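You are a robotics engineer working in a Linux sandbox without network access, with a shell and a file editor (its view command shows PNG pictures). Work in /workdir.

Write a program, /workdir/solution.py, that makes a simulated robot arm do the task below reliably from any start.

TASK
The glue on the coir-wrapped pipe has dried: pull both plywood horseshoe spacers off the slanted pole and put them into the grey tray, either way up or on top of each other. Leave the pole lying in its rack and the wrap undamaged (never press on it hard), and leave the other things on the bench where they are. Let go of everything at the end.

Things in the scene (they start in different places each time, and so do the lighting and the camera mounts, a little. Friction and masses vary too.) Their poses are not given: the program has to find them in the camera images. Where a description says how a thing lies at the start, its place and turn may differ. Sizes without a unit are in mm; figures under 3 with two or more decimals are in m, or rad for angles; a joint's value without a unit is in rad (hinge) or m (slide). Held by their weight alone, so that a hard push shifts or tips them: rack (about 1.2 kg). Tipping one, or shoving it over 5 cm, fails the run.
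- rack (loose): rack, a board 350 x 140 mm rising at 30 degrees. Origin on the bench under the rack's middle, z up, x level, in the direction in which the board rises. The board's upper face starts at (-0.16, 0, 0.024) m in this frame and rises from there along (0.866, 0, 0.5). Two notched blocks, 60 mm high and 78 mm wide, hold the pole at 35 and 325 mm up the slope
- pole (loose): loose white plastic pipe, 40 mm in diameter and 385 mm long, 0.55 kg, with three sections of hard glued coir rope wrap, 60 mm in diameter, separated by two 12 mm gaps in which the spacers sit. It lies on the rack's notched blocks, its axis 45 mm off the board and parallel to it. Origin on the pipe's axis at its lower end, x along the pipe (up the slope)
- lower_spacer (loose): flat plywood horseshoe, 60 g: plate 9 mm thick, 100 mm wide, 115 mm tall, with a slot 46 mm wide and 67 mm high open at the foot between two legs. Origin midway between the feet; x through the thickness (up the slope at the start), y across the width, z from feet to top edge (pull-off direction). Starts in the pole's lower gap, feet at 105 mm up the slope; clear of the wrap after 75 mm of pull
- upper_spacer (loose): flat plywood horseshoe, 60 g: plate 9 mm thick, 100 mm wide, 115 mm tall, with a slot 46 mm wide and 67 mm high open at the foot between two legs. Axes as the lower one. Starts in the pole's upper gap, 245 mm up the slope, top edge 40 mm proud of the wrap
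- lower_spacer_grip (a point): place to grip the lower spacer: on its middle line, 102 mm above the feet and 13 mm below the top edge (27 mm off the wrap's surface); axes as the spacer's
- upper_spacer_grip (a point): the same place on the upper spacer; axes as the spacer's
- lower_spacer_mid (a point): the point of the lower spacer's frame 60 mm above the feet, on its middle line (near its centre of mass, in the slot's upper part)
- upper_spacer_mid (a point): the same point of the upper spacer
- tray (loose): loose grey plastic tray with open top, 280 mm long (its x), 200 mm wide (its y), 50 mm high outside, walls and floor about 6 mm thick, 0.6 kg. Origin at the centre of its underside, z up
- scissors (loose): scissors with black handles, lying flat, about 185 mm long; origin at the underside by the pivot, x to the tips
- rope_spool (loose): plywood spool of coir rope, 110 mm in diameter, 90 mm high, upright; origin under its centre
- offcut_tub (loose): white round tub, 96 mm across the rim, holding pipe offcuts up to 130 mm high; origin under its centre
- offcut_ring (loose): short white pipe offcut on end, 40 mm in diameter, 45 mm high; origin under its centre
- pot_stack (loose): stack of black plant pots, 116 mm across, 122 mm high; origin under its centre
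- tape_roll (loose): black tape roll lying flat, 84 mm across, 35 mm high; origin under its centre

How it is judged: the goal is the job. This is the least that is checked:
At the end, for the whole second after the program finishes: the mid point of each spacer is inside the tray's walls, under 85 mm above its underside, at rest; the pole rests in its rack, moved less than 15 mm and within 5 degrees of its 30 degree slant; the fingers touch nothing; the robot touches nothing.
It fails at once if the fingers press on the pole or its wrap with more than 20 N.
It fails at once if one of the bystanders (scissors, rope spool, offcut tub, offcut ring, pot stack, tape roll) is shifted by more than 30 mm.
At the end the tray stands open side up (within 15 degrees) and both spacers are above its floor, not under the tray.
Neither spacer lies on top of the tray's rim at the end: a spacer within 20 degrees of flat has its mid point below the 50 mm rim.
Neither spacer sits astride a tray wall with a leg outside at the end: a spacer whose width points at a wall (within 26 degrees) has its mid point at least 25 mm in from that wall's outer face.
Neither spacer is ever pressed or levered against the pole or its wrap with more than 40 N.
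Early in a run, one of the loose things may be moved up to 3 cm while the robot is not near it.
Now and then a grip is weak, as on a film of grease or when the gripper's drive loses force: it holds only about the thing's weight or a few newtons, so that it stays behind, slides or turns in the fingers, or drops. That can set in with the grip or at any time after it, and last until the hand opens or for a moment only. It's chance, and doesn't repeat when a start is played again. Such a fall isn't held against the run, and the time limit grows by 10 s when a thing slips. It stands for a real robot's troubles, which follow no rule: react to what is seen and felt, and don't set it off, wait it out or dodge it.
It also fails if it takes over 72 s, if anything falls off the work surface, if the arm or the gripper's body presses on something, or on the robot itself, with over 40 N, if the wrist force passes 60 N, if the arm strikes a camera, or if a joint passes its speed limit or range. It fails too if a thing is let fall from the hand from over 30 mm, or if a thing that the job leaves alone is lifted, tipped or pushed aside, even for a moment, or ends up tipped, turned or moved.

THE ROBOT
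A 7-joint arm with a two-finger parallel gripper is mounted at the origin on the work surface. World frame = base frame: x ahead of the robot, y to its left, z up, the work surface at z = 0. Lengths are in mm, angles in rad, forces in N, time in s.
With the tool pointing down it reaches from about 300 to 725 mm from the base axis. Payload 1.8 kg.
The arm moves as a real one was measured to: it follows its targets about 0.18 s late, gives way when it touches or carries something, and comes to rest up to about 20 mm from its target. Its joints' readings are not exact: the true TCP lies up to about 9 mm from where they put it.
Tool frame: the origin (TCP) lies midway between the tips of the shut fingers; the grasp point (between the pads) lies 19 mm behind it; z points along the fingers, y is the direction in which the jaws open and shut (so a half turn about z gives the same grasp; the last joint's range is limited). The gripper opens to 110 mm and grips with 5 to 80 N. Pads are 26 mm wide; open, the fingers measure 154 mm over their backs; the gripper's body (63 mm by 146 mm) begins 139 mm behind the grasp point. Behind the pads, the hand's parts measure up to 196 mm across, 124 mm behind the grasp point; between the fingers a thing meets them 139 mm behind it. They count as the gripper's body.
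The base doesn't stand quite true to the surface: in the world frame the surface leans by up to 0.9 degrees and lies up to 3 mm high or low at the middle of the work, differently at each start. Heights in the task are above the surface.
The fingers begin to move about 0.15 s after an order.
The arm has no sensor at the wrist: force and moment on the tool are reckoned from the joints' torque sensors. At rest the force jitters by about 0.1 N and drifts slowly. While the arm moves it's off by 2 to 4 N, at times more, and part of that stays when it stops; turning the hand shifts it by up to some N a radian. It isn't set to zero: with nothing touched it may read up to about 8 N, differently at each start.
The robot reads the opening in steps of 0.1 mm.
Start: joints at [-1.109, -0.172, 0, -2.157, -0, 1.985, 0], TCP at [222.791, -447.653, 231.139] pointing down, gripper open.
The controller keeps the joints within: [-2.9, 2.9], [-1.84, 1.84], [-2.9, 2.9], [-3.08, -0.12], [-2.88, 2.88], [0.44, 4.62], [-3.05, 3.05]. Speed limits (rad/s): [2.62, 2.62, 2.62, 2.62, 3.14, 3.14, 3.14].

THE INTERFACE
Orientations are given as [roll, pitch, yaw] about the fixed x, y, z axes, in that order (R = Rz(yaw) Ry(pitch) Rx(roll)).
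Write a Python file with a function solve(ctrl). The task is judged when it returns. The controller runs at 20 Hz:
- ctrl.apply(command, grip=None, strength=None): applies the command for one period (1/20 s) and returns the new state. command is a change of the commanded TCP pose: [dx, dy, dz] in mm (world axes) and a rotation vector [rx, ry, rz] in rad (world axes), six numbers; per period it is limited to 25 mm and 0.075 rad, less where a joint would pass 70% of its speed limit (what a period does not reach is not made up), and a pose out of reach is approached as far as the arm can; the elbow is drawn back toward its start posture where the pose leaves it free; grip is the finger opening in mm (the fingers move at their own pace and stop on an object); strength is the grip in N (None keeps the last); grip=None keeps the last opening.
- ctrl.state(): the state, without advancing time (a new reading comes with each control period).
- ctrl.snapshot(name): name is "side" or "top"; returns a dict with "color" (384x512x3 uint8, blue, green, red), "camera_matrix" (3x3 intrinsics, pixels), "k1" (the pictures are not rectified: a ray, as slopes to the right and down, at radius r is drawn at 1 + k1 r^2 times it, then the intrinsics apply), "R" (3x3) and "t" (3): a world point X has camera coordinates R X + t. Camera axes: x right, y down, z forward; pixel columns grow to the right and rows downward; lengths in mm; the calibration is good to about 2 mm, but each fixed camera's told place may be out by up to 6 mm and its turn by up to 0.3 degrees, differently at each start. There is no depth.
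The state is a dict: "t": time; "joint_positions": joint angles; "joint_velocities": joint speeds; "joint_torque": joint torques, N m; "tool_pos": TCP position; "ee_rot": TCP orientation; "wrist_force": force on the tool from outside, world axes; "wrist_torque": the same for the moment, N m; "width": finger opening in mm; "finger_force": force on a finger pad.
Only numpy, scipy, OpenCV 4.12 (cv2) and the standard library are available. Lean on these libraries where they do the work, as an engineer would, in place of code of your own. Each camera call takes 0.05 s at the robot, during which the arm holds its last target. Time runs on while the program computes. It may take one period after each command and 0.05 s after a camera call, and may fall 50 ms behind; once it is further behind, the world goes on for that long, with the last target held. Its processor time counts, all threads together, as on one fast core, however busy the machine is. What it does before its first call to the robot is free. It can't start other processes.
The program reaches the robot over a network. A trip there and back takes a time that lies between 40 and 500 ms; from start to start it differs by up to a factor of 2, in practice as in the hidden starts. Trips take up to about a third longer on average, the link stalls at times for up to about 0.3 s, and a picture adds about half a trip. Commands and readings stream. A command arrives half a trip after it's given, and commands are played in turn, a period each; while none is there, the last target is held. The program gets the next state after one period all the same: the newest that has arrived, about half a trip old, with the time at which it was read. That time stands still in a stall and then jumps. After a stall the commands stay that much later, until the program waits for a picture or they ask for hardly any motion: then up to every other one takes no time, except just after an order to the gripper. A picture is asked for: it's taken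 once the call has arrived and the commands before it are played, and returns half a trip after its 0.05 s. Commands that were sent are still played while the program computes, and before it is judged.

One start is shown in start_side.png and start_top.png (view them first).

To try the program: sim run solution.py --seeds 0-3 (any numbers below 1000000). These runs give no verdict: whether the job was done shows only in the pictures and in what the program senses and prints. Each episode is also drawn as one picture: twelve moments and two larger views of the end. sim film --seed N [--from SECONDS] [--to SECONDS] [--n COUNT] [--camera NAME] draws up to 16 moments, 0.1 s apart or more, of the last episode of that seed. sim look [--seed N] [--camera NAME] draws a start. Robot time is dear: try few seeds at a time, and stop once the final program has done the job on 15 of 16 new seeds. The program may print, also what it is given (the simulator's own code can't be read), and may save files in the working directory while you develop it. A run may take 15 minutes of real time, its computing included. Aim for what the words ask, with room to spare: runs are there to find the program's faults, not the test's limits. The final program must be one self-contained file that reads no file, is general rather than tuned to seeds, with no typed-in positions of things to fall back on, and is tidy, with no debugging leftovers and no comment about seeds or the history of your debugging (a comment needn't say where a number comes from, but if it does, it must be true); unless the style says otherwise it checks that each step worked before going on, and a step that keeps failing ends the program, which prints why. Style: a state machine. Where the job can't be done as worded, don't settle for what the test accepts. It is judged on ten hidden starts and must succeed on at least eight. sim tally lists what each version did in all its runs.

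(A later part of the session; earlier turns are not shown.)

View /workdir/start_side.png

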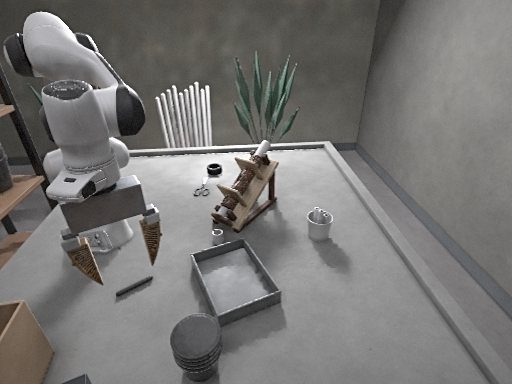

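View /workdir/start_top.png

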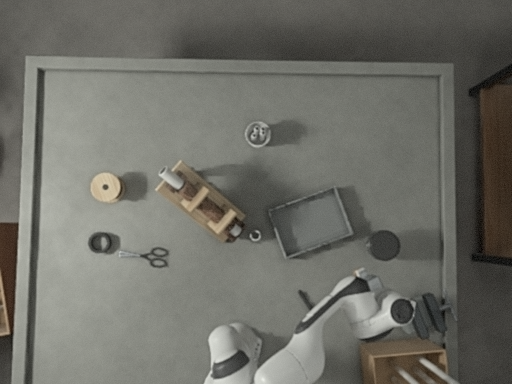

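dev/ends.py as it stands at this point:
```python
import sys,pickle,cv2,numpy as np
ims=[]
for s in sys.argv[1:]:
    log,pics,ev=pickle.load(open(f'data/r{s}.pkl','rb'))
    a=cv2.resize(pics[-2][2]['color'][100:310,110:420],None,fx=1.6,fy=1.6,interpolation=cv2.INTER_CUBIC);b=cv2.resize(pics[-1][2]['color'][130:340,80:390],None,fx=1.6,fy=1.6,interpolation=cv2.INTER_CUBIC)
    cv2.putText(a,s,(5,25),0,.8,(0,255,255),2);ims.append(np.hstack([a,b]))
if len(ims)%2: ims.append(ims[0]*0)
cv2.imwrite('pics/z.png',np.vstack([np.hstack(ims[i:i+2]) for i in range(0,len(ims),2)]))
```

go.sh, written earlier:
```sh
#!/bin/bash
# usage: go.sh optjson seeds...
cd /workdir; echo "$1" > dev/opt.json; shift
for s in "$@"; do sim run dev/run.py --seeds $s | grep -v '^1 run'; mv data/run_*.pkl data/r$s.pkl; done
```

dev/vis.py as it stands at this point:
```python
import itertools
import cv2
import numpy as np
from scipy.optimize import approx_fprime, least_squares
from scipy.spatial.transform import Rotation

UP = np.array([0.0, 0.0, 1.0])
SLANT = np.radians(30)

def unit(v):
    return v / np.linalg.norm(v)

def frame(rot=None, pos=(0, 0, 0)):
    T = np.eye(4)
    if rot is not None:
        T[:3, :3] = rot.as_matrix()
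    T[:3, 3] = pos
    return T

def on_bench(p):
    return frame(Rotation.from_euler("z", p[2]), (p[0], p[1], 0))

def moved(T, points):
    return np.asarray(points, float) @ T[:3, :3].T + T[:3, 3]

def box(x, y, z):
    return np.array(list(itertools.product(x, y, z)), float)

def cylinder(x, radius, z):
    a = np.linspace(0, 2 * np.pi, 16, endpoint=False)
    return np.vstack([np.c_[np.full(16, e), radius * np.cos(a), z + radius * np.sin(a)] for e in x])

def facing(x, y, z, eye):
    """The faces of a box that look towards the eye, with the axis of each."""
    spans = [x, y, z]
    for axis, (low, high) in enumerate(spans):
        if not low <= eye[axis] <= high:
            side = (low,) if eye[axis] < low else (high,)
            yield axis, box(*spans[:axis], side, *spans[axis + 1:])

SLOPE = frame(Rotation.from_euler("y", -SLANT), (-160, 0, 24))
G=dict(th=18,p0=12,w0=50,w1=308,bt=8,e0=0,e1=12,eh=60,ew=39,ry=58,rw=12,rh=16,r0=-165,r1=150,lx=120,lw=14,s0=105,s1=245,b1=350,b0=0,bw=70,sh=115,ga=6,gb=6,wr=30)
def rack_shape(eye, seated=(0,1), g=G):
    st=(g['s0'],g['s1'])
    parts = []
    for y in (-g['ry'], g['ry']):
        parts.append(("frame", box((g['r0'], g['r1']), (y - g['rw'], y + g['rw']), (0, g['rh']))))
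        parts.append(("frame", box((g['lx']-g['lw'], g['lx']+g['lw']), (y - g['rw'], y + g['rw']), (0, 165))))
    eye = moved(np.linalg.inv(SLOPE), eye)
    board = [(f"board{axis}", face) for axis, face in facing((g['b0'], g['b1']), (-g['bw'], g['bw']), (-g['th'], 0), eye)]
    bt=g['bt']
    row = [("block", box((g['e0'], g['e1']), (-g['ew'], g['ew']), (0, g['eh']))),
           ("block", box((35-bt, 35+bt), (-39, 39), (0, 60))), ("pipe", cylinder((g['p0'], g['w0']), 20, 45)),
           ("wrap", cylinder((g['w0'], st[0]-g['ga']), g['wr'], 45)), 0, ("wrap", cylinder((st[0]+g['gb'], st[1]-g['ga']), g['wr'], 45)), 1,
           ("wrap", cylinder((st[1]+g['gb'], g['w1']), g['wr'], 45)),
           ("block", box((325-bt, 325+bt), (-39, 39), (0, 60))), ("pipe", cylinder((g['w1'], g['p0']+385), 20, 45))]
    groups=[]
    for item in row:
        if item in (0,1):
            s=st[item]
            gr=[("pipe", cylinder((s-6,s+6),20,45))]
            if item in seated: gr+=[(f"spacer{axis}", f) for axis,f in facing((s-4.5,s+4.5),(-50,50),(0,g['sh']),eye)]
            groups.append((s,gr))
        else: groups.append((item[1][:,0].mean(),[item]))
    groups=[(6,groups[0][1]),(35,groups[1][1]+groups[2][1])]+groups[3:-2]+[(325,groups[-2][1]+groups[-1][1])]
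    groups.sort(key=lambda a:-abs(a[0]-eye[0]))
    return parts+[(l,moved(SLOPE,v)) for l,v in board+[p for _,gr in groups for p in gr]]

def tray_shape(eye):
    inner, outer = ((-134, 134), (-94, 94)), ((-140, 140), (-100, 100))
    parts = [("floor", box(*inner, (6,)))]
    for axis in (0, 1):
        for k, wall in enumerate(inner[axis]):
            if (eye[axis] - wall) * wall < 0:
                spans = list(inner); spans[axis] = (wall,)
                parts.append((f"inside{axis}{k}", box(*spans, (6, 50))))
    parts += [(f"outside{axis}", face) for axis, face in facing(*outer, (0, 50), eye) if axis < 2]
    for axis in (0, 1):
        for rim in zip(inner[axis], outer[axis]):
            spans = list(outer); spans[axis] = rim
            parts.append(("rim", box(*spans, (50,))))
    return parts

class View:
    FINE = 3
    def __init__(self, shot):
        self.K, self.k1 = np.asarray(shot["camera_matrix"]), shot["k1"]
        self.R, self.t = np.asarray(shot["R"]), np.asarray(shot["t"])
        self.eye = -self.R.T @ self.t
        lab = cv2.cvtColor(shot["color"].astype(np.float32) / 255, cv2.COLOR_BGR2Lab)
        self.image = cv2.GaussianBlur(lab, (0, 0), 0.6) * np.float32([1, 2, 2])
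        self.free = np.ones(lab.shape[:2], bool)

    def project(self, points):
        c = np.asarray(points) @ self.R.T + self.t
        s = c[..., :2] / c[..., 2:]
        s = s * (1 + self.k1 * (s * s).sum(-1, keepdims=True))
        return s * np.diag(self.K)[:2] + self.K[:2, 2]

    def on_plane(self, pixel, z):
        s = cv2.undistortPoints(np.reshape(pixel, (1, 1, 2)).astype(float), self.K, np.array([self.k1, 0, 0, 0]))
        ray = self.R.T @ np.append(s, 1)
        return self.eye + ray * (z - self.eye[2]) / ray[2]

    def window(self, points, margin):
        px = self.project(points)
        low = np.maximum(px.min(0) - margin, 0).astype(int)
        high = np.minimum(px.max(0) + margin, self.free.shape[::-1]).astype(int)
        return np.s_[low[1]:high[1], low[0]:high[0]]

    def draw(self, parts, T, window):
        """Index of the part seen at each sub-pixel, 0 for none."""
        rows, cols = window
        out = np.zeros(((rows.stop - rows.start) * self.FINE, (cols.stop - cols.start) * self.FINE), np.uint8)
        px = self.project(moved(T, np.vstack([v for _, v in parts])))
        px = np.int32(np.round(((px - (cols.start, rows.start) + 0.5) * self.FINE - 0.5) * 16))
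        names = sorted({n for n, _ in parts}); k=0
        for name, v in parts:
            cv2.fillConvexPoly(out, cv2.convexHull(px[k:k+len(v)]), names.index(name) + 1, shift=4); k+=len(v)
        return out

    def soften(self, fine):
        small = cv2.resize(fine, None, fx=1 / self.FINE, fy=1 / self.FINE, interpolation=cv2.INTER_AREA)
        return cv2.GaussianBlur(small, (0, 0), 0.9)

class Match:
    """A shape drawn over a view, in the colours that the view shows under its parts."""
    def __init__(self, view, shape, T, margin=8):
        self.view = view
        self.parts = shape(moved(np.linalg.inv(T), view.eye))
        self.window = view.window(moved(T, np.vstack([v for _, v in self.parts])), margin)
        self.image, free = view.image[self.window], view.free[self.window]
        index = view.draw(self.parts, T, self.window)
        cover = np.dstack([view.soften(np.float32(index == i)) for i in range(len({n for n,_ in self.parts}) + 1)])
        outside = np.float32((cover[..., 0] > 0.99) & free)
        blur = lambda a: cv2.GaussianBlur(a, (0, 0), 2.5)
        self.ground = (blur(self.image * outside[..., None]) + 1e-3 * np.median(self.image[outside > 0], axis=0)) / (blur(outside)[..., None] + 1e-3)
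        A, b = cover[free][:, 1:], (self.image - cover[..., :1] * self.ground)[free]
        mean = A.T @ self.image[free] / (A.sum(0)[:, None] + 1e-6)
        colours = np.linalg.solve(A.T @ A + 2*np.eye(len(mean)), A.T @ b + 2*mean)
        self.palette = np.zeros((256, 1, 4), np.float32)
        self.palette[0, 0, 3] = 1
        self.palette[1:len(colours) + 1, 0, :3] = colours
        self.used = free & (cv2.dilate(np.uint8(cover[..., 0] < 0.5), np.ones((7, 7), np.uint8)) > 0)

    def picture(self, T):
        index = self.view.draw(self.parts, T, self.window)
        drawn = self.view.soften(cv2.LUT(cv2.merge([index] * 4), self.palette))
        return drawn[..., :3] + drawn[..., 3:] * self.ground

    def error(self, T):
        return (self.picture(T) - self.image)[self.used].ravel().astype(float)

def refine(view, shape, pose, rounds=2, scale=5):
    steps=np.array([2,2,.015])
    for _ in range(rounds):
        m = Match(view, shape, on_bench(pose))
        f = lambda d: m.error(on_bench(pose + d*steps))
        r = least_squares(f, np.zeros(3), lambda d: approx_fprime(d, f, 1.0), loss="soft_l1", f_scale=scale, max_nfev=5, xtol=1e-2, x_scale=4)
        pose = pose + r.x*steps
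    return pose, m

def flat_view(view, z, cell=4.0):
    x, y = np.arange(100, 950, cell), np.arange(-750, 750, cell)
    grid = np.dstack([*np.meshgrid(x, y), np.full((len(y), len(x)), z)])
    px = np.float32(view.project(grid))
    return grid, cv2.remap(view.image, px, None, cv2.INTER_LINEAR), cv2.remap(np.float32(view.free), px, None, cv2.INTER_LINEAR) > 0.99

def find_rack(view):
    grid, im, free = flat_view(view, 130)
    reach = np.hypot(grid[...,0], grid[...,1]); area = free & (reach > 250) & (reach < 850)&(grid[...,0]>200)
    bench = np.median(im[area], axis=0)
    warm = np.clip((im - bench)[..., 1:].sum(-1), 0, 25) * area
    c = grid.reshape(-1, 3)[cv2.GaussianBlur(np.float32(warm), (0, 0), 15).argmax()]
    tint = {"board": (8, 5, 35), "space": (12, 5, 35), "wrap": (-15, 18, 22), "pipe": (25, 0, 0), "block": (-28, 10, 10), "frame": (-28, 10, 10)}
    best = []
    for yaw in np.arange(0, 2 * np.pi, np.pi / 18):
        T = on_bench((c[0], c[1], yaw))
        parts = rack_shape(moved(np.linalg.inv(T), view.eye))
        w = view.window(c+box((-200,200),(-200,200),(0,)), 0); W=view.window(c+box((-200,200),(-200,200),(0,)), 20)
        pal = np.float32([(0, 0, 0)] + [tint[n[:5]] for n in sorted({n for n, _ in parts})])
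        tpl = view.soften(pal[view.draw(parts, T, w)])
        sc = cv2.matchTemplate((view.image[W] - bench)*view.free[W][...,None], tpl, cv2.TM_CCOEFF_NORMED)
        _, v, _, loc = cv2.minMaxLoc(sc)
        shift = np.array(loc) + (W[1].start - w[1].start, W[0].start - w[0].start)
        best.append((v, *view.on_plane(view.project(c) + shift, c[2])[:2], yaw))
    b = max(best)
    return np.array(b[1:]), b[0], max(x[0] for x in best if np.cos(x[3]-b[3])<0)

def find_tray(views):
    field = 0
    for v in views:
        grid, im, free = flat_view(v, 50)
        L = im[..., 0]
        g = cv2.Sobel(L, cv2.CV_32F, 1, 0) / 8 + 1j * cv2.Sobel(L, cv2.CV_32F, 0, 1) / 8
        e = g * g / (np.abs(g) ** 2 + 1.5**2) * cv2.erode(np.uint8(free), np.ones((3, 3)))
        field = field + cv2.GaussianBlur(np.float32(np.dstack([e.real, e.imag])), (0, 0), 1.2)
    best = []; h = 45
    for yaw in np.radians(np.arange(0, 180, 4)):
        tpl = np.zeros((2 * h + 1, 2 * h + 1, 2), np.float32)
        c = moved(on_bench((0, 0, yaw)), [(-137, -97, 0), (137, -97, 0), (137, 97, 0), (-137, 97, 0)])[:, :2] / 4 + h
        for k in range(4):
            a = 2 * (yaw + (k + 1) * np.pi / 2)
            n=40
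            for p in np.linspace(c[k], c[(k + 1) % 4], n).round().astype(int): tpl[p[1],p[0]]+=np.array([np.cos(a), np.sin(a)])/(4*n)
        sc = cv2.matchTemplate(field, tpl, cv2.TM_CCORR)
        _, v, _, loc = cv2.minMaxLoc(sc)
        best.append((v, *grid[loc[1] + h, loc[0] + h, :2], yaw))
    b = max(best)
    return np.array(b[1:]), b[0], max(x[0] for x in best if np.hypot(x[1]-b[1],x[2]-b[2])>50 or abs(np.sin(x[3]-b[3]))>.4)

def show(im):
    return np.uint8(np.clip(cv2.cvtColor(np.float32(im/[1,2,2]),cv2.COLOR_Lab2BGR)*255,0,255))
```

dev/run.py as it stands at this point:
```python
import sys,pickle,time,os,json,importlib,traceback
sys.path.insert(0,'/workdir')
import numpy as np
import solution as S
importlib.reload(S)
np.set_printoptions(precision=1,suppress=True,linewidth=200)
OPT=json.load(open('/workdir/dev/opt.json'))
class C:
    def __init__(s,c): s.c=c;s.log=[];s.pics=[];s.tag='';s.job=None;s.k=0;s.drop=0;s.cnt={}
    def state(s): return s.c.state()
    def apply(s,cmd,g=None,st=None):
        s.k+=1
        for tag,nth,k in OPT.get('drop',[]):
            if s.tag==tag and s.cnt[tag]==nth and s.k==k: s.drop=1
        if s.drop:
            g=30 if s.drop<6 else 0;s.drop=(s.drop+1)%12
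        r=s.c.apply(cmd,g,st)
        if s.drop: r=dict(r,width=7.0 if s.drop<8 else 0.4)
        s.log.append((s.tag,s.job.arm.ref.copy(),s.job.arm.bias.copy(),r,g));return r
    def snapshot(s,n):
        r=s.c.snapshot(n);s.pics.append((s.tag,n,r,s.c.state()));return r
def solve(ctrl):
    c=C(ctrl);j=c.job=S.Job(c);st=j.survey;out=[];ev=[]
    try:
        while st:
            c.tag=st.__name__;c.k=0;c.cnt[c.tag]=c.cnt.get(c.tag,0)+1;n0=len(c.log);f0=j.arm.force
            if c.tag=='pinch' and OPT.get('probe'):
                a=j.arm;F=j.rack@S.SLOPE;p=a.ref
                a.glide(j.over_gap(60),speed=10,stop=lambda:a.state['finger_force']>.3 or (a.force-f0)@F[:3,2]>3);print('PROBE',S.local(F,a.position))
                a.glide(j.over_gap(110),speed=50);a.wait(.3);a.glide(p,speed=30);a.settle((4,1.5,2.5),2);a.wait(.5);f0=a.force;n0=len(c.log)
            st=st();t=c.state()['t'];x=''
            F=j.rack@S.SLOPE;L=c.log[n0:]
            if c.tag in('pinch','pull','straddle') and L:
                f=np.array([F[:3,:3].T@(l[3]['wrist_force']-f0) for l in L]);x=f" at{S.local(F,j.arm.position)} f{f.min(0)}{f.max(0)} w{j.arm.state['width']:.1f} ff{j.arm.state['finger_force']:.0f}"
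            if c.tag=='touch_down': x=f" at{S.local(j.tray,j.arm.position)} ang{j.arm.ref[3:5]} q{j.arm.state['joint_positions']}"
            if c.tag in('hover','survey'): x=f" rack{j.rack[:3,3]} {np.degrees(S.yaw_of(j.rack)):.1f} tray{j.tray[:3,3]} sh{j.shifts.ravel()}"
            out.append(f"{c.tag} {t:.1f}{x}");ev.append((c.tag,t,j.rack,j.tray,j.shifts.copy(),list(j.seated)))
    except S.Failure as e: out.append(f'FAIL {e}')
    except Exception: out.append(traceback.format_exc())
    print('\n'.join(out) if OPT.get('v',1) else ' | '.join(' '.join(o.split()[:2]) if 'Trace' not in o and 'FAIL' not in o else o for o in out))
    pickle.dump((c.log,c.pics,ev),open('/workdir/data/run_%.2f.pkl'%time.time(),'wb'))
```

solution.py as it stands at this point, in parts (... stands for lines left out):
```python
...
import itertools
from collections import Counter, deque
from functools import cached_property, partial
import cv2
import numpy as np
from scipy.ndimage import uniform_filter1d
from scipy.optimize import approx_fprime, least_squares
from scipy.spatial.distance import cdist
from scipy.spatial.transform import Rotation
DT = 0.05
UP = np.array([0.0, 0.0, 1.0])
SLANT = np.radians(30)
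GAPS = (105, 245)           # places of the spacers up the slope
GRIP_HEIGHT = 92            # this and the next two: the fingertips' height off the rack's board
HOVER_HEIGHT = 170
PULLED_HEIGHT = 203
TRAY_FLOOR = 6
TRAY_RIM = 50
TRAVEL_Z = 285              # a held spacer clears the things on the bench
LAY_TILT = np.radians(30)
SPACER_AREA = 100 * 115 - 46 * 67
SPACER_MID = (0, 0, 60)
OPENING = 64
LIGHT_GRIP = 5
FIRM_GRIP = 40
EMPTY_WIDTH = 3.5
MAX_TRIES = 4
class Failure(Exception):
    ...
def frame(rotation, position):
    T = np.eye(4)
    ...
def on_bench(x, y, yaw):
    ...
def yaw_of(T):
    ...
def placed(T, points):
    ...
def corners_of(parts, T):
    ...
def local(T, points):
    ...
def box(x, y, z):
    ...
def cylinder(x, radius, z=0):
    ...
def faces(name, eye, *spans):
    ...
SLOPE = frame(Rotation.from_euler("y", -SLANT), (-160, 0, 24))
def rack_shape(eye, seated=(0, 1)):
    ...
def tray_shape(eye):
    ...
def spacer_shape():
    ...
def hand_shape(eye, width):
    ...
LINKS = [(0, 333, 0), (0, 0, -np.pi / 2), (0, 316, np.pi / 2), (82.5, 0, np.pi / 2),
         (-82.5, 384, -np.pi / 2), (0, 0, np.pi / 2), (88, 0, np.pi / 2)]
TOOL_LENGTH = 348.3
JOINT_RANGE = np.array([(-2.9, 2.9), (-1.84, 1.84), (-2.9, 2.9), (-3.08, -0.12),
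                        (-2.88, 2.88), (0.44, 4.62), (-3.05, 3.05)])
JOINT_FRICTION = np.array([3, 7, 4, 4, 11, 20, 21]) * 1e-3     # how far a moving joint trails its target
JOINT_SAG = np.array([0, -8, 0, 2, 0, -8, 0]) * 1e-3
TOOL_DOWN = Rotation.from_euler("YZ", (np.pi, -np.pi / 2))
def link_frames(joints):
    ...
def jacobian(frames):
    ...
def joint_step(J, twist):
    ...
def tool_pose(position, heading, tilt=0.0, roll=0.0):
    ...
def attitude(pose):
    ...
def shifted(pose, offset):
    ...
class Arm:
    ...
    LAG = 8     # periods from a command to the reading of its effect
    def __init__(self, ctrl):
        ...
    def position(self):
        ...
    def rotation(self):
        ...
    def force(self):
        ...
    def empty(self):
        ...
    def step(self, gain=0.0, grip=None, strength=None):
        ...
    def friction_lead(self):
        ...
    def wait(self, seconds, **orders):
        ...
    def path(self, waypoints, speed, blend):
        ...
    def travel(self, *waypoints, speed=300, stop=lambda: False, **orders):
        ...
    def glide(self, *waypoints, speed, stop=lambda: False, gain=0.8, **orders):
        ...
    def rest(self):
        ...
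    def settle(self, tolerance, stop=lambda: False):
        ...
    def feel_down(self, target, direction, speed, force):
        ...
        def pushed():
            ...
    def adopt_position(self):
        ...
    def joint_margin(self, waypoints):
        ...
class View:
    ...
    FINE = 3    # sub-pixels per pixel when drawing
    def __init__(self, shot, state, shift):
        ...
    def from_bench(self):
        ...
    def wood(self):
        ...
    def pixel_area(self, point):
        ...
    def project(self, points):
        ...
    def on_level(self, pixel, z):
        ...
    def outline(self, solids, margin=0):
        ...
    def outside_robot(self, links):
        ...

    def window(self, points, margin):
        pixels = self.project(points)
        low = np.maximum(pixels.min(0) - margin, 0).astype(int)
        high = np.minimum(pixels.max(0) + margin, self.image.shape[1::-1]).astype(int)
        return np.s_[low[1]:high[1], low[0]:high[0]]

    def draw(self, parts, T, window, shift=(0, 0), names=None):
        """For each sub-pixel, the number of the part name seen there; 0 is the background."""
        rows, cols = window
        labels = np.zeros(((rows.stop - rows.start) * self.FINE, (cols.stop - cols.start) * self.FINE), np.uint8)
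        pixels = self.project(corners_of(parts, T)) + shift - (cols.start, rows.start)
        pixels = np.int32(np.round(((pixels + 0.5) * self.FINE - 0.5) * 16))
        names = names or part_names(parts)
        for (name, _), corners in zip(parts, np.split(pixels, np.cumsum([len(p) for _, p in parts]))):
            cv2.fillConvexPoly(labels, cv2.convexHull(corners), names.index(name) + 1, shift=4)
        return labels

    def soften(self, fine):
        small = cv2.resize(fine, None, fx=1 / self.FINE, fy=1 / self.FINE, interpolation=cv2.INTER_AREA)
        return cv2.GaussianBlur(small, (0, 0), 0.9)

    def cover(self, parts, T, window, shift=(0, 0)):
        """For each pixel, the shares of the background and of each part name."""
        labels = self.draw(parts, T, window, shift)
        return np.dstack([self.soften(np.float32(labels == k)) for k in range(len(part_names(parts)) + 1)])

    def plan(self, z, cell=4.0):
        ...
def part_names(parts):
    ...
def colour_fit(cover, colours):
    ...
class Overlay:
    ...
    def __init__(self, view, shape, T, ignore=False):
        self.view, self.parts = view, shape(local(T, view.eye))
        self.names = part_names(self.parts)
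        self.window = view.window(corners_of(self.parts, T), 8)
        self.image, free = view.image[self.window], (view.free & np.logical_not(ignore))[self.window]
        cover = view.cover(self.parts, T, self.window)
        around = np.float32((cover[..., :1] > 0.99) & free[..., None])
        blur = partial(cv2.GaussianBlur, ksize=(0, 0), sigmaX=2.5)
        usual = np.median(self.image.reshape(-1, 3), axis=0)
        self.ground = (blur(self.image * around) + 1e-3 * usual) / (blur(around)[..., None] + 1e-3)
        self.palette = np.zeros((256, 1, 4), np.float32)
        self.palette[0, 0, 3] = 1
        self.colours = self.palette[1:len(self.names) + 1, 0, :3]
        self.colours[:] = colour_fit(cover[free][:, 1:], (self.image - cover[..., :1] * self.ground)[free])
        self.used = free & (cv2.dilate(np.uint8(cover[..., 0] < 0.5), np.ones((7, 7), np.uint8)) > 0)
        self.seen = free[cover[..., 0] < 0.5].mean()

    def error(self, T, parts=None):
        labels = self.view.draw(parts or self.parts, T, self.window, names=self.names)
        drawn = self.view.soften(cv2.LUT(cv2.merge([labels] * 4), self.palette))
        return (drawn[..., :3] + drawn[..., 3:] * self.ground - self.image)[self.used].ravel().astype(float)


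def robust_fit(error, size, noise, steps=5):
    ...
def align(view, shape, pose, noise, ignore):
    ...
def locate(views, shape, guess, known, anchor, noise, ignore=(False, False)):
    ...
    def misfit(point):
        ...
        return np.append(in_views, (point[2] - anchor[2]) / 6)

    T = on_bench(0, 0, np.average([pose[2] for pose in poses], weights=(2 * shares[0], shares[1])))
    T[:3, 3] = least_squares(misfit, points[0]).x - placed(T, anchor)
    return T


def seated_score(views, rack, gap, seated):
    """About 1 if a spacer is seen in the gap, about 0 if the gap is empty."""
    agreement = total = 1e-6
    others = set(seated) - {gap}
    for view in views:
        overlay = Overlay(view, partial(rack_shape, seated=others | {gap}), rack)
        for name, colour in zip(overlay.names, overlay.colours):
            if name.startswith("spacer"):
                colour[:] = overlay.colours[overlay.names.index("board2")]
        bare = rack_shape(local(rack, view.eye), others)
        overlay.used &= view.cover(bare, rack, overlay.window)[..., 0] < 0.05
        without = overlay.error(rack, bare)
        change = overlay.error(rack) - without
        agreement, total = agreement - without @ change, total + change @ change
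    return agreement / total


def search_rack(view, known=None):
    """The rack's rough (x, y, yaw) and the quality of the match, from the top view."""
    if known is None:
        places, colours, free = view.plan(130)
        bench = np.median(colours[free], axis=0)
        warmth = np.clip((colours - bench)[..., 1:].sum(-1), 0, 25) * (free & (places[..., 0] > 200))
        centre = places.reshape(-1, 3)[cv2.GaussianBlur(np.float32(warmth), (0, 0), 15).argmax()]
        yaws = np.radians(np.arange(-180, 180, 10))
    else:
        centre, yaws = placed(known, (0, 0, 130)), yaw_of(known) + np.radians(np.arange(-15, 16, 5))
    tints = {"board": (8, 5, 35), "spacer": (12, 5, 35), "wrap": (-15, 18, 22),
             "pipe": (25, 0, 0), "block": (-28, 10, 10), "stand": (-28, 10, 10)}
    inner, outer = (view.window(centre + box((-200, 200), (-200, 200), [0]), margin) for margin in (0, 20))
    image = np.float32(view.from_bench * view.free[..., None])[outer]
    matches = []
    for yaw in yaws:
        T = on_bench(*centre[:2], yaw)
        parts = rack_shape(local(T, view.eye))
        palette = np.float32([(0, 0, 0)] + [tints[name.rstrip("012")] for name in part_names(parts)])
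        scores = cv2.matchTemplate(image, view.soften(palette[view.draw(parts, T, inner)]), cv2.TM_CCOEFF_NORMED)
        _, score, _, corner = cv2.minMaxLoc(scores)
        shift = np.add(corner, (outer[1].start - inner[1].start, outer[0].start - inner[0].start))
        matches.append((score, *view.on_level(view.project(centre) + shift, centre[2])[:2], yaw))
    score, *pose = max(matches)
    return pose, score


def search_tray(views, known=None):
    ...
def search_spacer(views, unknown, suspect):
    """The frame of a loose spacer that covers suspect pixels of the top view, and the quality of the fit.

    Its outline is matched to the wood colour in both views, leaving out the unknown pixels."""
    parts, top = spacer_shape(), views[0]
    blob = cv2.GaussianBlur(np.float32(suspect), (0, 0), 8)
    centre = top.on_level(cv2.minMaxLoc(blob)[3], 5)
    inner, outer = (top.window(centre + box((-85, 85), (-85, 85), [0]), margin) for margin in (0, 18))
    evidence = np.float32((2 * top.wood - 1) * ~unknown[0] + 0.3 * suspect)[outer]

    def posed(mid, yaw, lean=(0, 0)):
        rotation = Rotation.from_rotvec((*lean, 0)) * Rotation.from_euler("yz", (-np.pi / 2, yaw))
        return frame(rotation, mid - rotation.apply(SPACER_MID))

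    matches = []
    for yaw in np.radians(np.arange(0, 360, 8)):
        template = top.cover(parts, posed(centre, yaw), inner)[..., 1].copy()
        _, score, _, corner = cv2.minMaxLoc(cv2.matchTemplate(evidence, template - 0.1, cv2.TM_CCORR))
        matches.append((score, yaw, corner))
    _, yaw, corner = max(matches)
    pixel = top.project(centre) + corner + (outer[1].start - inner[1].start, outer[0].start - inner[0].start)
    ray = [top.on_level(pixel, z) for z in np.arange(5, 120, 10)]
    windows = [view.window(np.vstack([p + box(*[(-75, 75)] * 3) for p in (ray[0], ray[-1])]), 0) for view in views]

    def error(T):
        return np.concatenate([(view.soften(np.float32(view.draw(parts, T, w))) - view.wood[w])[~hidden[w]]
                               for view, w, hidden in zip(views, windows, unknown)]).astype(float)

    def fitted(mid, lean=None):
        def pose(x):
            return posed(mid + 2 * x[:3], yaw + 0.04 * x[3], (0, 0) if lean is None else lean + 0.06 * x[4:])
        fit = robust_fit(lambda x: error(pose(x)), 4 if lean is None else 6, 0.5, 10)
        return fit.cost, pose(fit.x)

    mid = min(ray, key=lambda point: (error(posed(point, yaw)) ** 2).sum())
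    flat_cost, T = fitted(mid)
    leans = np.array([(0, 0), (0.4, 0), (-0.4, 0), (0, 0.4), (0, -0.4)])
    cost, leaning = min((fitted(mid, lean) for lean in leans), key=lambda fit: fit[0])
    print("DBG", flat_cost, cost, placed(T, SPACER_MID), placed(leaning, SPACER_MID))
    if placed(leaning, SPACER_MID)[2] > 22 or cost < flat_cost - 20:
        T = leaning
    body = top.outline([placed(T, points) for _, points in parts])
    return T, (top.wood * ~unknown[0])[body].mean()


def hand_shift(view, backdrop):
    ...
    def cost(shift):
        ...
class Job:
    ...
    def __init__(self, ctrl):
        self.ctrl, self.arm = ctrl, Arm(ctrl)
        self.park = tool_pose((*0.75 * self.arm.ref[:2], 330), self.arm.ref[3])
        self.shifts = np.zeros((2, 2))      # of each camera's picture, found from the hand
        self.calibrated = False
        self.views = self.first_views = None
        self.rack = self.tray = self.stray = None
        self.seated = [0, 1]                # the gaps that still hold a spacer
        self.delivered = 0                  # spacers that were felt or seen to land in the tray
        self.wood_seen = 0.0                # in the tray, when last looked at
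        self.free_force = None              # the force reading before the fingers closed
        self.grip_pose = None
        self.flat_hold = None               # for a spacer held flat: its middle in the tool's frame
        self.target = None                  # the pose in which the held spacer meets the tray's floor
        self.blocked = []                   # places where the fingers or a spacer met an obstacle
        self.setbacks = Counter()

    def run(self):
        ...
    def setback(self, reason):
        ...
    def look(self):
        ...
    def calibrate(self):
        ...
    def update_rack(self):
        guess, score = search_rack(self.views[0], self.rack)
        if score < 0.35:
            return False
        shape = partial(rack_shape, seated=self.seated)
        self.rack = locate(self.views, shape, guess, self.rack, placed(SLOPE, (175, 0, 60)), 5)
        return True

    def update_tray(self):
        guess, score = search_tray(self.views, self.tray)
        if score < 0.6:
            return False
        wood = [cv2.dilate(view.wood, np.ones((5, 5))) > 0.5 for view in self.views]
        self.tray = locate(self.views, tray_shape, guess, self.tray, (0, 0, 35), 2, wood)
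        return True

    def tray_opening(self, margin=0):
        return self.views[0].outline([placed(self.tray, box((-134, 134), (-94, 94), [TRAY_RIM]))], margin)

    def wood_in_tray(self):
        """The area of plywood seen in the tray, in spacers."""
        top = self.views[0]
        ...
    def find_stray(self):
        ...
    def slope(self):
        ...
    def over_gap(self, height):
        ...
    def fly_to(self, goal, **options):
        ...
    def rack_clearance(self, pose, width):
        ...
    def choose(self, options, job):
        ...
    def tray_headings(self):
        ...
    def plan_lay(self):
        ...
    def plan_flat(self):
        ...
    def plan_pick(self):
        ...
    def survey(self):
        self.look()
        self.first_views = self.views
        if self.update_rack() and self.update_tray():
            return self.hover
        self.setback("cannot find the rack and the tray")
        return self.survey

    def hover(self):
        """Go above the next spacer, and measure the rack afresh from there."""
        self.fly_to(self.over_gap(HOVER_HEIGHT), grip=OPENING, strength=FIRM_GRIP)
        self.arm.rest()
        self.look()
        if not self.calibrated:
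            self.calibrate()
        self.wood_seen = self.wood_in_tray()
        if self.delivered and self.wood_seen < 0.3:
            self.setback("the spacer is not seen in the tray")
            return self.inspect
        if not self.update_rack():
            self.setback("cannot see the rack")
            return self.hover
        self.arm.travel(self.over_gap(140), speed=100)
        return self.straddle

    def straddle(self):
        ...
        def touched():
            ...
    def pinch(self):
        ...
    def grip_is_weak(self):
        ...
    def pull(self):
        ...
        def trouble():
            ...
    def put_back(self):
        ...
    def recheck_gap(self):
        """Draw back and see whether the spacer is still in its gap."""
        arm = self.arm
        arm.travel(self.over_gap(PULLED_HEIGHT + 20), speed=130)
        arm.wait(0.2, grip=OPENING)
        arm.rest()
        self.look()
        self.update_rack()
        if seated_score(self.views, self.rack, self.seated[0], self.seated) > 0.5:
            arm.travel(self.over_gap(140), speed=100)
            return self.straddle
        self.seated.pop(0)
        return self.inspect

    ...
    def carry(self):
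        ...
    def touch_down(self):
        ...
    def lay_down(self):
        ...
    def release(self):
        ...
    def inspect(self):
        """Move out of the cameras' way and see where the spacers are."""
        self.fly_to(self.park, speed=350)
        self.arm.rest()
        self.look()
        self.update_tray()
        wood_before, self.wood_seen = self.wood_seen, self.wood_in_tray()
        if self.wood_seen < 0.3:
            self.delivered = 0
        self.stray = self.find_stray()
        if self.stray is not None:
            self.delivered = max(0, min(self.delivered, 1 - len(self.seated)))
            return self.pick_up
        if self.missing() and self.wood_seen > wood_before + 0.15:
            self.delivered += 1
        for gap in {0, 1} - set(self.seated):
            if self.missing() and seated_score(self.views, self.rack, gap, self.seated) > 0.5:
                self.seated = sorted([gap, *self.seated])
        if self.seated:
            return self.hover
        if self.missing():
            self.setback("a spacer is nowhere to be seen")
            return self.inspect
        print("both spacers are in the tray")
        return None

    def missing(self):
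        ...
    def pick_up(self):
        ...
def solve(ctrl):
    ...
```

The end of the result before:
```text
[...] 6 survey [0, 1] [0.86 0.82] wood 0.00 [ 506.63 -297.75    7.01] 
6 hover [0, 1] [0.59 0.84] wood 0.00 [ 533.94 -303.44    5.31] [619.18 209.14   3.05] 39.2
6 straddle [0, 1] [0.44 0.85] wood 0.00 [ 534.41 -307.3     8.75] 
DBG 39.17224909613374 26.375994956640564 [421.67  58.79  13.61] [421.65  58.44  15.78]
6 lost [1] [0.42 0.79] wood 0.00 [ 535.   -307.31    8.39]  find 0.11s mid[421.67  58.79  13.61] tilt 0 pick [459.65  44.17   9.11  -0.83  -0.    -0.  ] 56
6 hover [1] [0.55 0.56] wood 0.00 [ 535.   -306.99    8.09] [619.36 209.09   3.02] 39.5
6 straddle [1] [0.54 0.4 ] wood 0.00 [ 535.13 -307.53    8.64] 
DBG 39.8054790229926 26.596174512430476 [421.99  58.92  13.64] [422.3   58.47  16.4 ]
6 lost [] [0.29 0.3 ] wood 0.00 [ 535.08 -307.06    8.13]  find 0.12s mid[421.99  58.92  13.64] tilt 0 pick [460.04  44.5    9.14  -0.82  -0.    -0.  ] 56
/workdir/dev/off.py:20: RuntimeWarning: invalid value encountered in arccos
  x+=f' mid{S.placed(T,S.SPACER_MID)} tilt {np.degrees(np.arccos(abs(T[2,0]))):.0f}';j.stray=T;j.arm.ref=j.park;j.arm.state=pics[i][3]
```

```bash
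cd /workdir; cat > dev/ncc.py <<'E'
import sys,pickle,cv2,time,numpy as np
sys.path.insert(0,'.');import solution as S
def sc(views,refs,slope,gap):
    a=[];b=[];out=[]
    for v,r in zip(views,refs):
        m=v.outline([S.placed(slope,S.box((S.GAPS[gap]-4.5,S.GAPS[gap]+4.5),(-50,50),(55,115)))],1)&v.free&r.free
        for l,x in((a,v),(b,r)):
            l.append((x.image-cv2.GaussianBlur(x.image,(0,0),3))[m].ravel())
        out.append(int(m.sum()))
    return '%.2f%s'%(np.corrcoef(np.concatenate(a),np.concatenate(b))[0,1],out)
for s in sys.argv[1:]:
    log,pics,ev=pickle.load(open(f'data/r{s}.pkl','rb'));sh=ev[1][4]
    V=[[S.View(pics[i+k][2],pics[i+1][3],sh[k]) for k in(0,1)] for i in range(0,len(pics),2)];tags=[p[0] for p in pics[::2]]
    H=[i for i,t in enumerate(tags) if t=='hover']
    for g in(0,1): print(s,g,[(t[:3],sc(v,V[H[g]],ev[1][2]@S.SLOPE,g)) for i,(t,v) in enumerate(zip(tags,V)) if i!=H[g] and t!='straddle'])
E
python3 dev/ncc.py 2 3 9 4 5 6
```

```text
2 0 [('sur', '0.97[223, 244]'), ('hov', '0.38[0, 244]'), ('ins', '0.33[223, 244]')]
2 1 [('sur', '0.92[200, 261]'), ('hov', '0.93[200, 261]'), ('ins', '0.27[200, 261]')]
3 0 [('sur', '0.97[269, 269]'), ('hov', '0.24[15, 269]'), ('ins', '0.31[269, 269]')]
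3 1 [('sur', '0.94[197, 301]'), ('hov', '0.94[197, 301]'), ('ins', '0.43[197, 301]')]
9 0 [('sur', '0.95[249, 261]'), ('hov', '0.01[12, 261]'), ('ins', '0.17[249, 261]')]
9 1 [('sur', '0.93[209, 274]'), ('hov', '0.94[209, 274]'), ('ins', '0.32[209, 274]')]
4 0 [('sur', '0.99[280, 199]'), ('los', '0.31[280, 199]'), ('hov', '0.23[28, 199]'), ('los', '0.31[280, 199]')]
4 1 [('sur', '0.96[223, 257]'), ('hov', '0.96[223, 257]'), ('los', '0.98[223, 257]'), ('los', '0.36[223, 257]')]
5 0 [('sur', '0.97[213, 223]'), ('los', '0.25[213, 223]'), ('hov', '0.26[75, 223]'), ('los', '0.17[213, 223]')]
5 1 [('sur', '0.98[152, 248]'), ('hov', '0.98[152, 248]'), ('los', '0.98[152, 248]'), ('los', '0.38[152, 248]')]
6 0 [('sur', '0.99[224, 241]'), ('los', '0.07[224, 241]'), ('hov', '0.04[57, 241]'), ('los', '0.04[224, 241]')]
6 1 [('sur', '0.99[173, 259]'), ('hov', '0.99[173, 259]'), ('los', '0.99[173, 259]'), ('los', '0.22[173, 259]')]
```

```bash
cd /workdir; python3 - <<'E'
s=open('solution.py').read()
def rep(a,b):
    global s
    assert s.count(a)==1,(a,s.count(a))
    s=s.replace(a,b)
def between(a,b,new):
    global s
    i=s.index(a);j=s.index(b,i);s=s[:i]+new+s[j:]
between("def seated_score","def search_rack",'''def likeness(views, references, solid):
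    """The correlation of the fine detail around a solid between two pairs of views."""
    now, before = [], []
    for view, reference in zip(views, references):
        mask = view.outline([solid], 1) & view.free & reference.free
        for details, image in ((now, view.image), (before, reference.image)):
            details.extend((image - cv2.GaussianBlur(image, (0, 0), 3))[mask].ravel())
    return np.corrcoef(now, before)[0, 1]


''')
rep('''    print("DBG", flat_cost, cost, placed(T, SPACER_MID), placed(leaning, SPACER_MID))\n''','')
rep("shift=(0, 0), names=None","shift=(0, 0)")
rep("names = names or part_names(parts)","names = part_names(parts)")
rep("        self.names = part_names(self.parts)\n","")
rep('''        self.colours = self.palette[1:len(self.names) + 1, 0, :3]
        self.colours[:] = colour_fit(cover[free][:, 1:], (self.image - cover[..., :1] * self.ground)[free])
''','''        rest = self.image - cover[..., :1] * self.ground
        self.palette[1:cover.shape[2], 0, :3] = colour_fit(cover[free][:, 1:], rest[free])
''')
rep('''    def error(self, T, parts=None):
        labels = self.view.draw(parts or self.parts, T, self.window, names=self.names)''','''    def error(self, T):
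        labels = self.view.draw(self.parts, T, self.window)''')
rep("        self.views = self.first_views = None\n","        self.views = self.first_views = None\n        self.seated_views = None            # views of the spacers in their gaps\n")
rep('''        self.rack = locate(self.views, shape, guess, self.rack, placed(SLOPE, (175, 0, 60)), 5)
''','''        before, self.rack = self.rack, locate(self.views, shape, guess, self.rack, placed(SLOPE, (175, 0, 60)), 5)
        if before is not None and np.linalg.norm((self.rack - before)[:2, 3]) > 10:
            self.seated_views = None
''')
rep('''    def tray_opening(''','''    def seen_in_gap(self, gap):
        upper_half = placed(self.slope, box((GAPS[gap] - 4.5, GAPS[gap] + 4.5), (-50, 50), (55, 115)))
        return likeness(self.views, self.seated_views, upper_half) > 0.62

    def tray_opening(''')
rep('''            return self.hover
        self.arm.travel(self.over_gap(140), speed=100)
''','''            return self.hover
        self.seated_views = self.seated_views or self.views
        self.arm.travel(self.over_gap(140), speed=100)
''')
rep('''        if seated_score(self.views, self.rack, self.seated[0], self.seated) > 0.5:''','''        if self.seated_views is None:
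            return self.hover
        if self.seen_in_gap(self.seated[0]):''')
rep("seated_score(self.views, self.rack, gap, self.seated) > 0.5","self.seen_in_gap(gap)")
open('solution.py','w').write(s)
s=open('dev/run.py').read()
rep("            if c.tag in('hover','survey')","            if c.tag=='inspect': x=f\" seated{j.seated} del{j.delivered} wood{j.wood_seen:.2f} stray {None if j.stray is None else (S.placed(j.stray,S.SPACER_MID),round(abs(j.stray[2,0]),2))}\"\n            if c.tag=='pick_up': x=f\" w{j.arm.state['width']:.1f} zmin{min(l[3]['tool_pos'][2] for l in L):.1f} ref{j.arm.ref}\"\n            if c.tag in('hover','survey')")
rep("r=dict(r,width=7.0 if s.drop<8 else 0.4)","r=dict(r,width=7.0 if s.drop<8 else 0.4,finger_force=40.)")
open('dev/run.py','w').write(s)
E
dev/go.sh '{"drop":[["carry",1,12],["pull",2,6]]}' 7;dev/go.sh '{"drop":[["carry",1,3]]}' 8;dev/go.sh '{"drop":[["pull",1,38],["carry",2,25]]}' 10; python3 dev/ends.py 7 8 10
```

View /workdir/pics/z.png

```text
seed 7: ran (65.62 s, 2.88 s of it while the program computed)
  peaks (forces smoothed over 0.04 s; joint_speed as a share of its limit): {'wrist_N': 13.16, 'joint_speed': 0.42}
  printed:
    14.6 s: the spacer fell from the fingers
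    24.7 s: the fallen spacer was not caught
    38.6 s: the fallen spacer was not caught
    50.6 s: the fallen spacer was not caught
    survey 1.2 rack[581.1 134.8   3.3] 33.6 tray[ 631.4 -302.5    6.1] sh[0. 0. 0. 0.]
    hover 6.2 rack[587.5 134.9   0.4] 33.8 tray[ 631.4 -302.5    6.1] sh[ 0.   1.2 -2.2 -0.5]
    straddle 9.2 at[103.1  -2.5  96.4] f[-0.5 -1.2 -0. ][1.3 0.5 1.6] w63.9 ff0
    pinch 11.2 at[106.4  -1.4  95.6] f[-0.5  0.2 -0.7][0.3 1.8 3.4] w6.8 ff40
    pull 13.7 at[104.4   0.6 176.2] f[-0.2 -3.  -6.9][2.9 0.1 0.7] w6.8 ff40
    carry 14.6
    inspect 18.2 seated[1] del0 wood0.00 stray (array([ 442.1, -181. ,    5.7]), np.float64(0.94))
    pick_up 26.2 w56.0 zmin9.4 ref[ 382.1 -167.6   56.9    0.4    0.2   -0.3]
    inspect 29.7 seated[1] del0 wood0.00 stray (array([ 442.1, -180.8,    5.1]), np.float64(0.94))
    pick_up 40.1 w74.0 zmin11.1 ref[ 436.  -201.1   60.5    1.9   -0.3   -0.2]
    inspect 44.3 seated[1] del0 wood0.00 stray (array([ 448.8, -196.9,    6.9]), np.float64(0.92))
    pick_up 52.1 w56.0 zmin10.2 ref[ 387.2 -184.5   56.1    0.4    0.3   -0.3]
    inspect 55.4 seated[1] del0 wood0.00 stray (array([ 449.1, -197. ,    6.9]), np.float64(0.94))
    FAIL the fallen spacer was not caught, 4 times
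seed 7 drawn, picture: /workdir/pics/film_21_7.png
seed 8: ran (19.54 s, 1.43 s of it while the program computed)
  peaks (forces smoothed over 0.04 s; joint_speed as a share of its limit): {'wrist_N': 3.65, 'joint_speed': 0.24}
  printed:
    14.3 s: the spacer fell from the fingers
    survey 1.0 rack[604.3 238.4  -5.4] 53.0 tray[ 515.4 -393.9   -0.3] sh[0. 0. 0. 0.]
    hover 6.5 rack[609.5 239.   -7.1] 53.0 tray[ 515.4 -393.9   -0.3] sh[ 0.2  1.  -1.5 -0.2]
    straddle 9.4 at[103.1   1.5  95.3] f[-0.8 -0.3 -1. ][0.8 1.1 1.6] w63.9 ff0
    pinch 11.4 at[105.6   1.4  95.4] f[-0.4 -0.4 -0.5][0.7 0.1 0.7] w7.0 ff40
    pull 13.9 at[106.2  -1.5 179.7] f[-0.5 -0.7 -3.3][2.9 1.2 0.1] w7.0 ff40
    carry 14.3
    inspect 18.2 seated[1] del0 wood0.00 stray (array([470.4,  32. ,   1. ]), np.float64(0.95))
    FAIL there is no safe way to pick up the fallen spacer
seed 8 drawn, picture: /workdir/pics/film_22_8.png
seed 10: stopped at 82.00 s: out of time (82.0 s, 3.14 s of it while the program computed)
  peaks (forces smoothed over 0.04 s; joint_speed as a share of its limit): {'wrist_N': 14.48, 'joint_speed': 0.42}
  printed:
    13.7 s: the spacer slipped from the fingers
    50.1 s: the grip is weak
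    60.0 s: the spacer fell from the fingers
    71.7 s: the fallen spacer was not caught
seed 10 drawn, picture: /workdir/pics/film_23_10.png
mv: cannot stat 'data/run_*.pkl': No such file or directory
Traceback (most recent call last):
  File "/workdir/dev/ends.py", line 4, in <module>
    log,pics,ev=pickle.load(open(f'data/r{s}.pkl','rb'))
                            ~~~~^^^^^^^^^^^^^^^^^^^^^^^
FileNotFoundError: [Errno 2] No such file or directory: 'data/r10.pkl'
```

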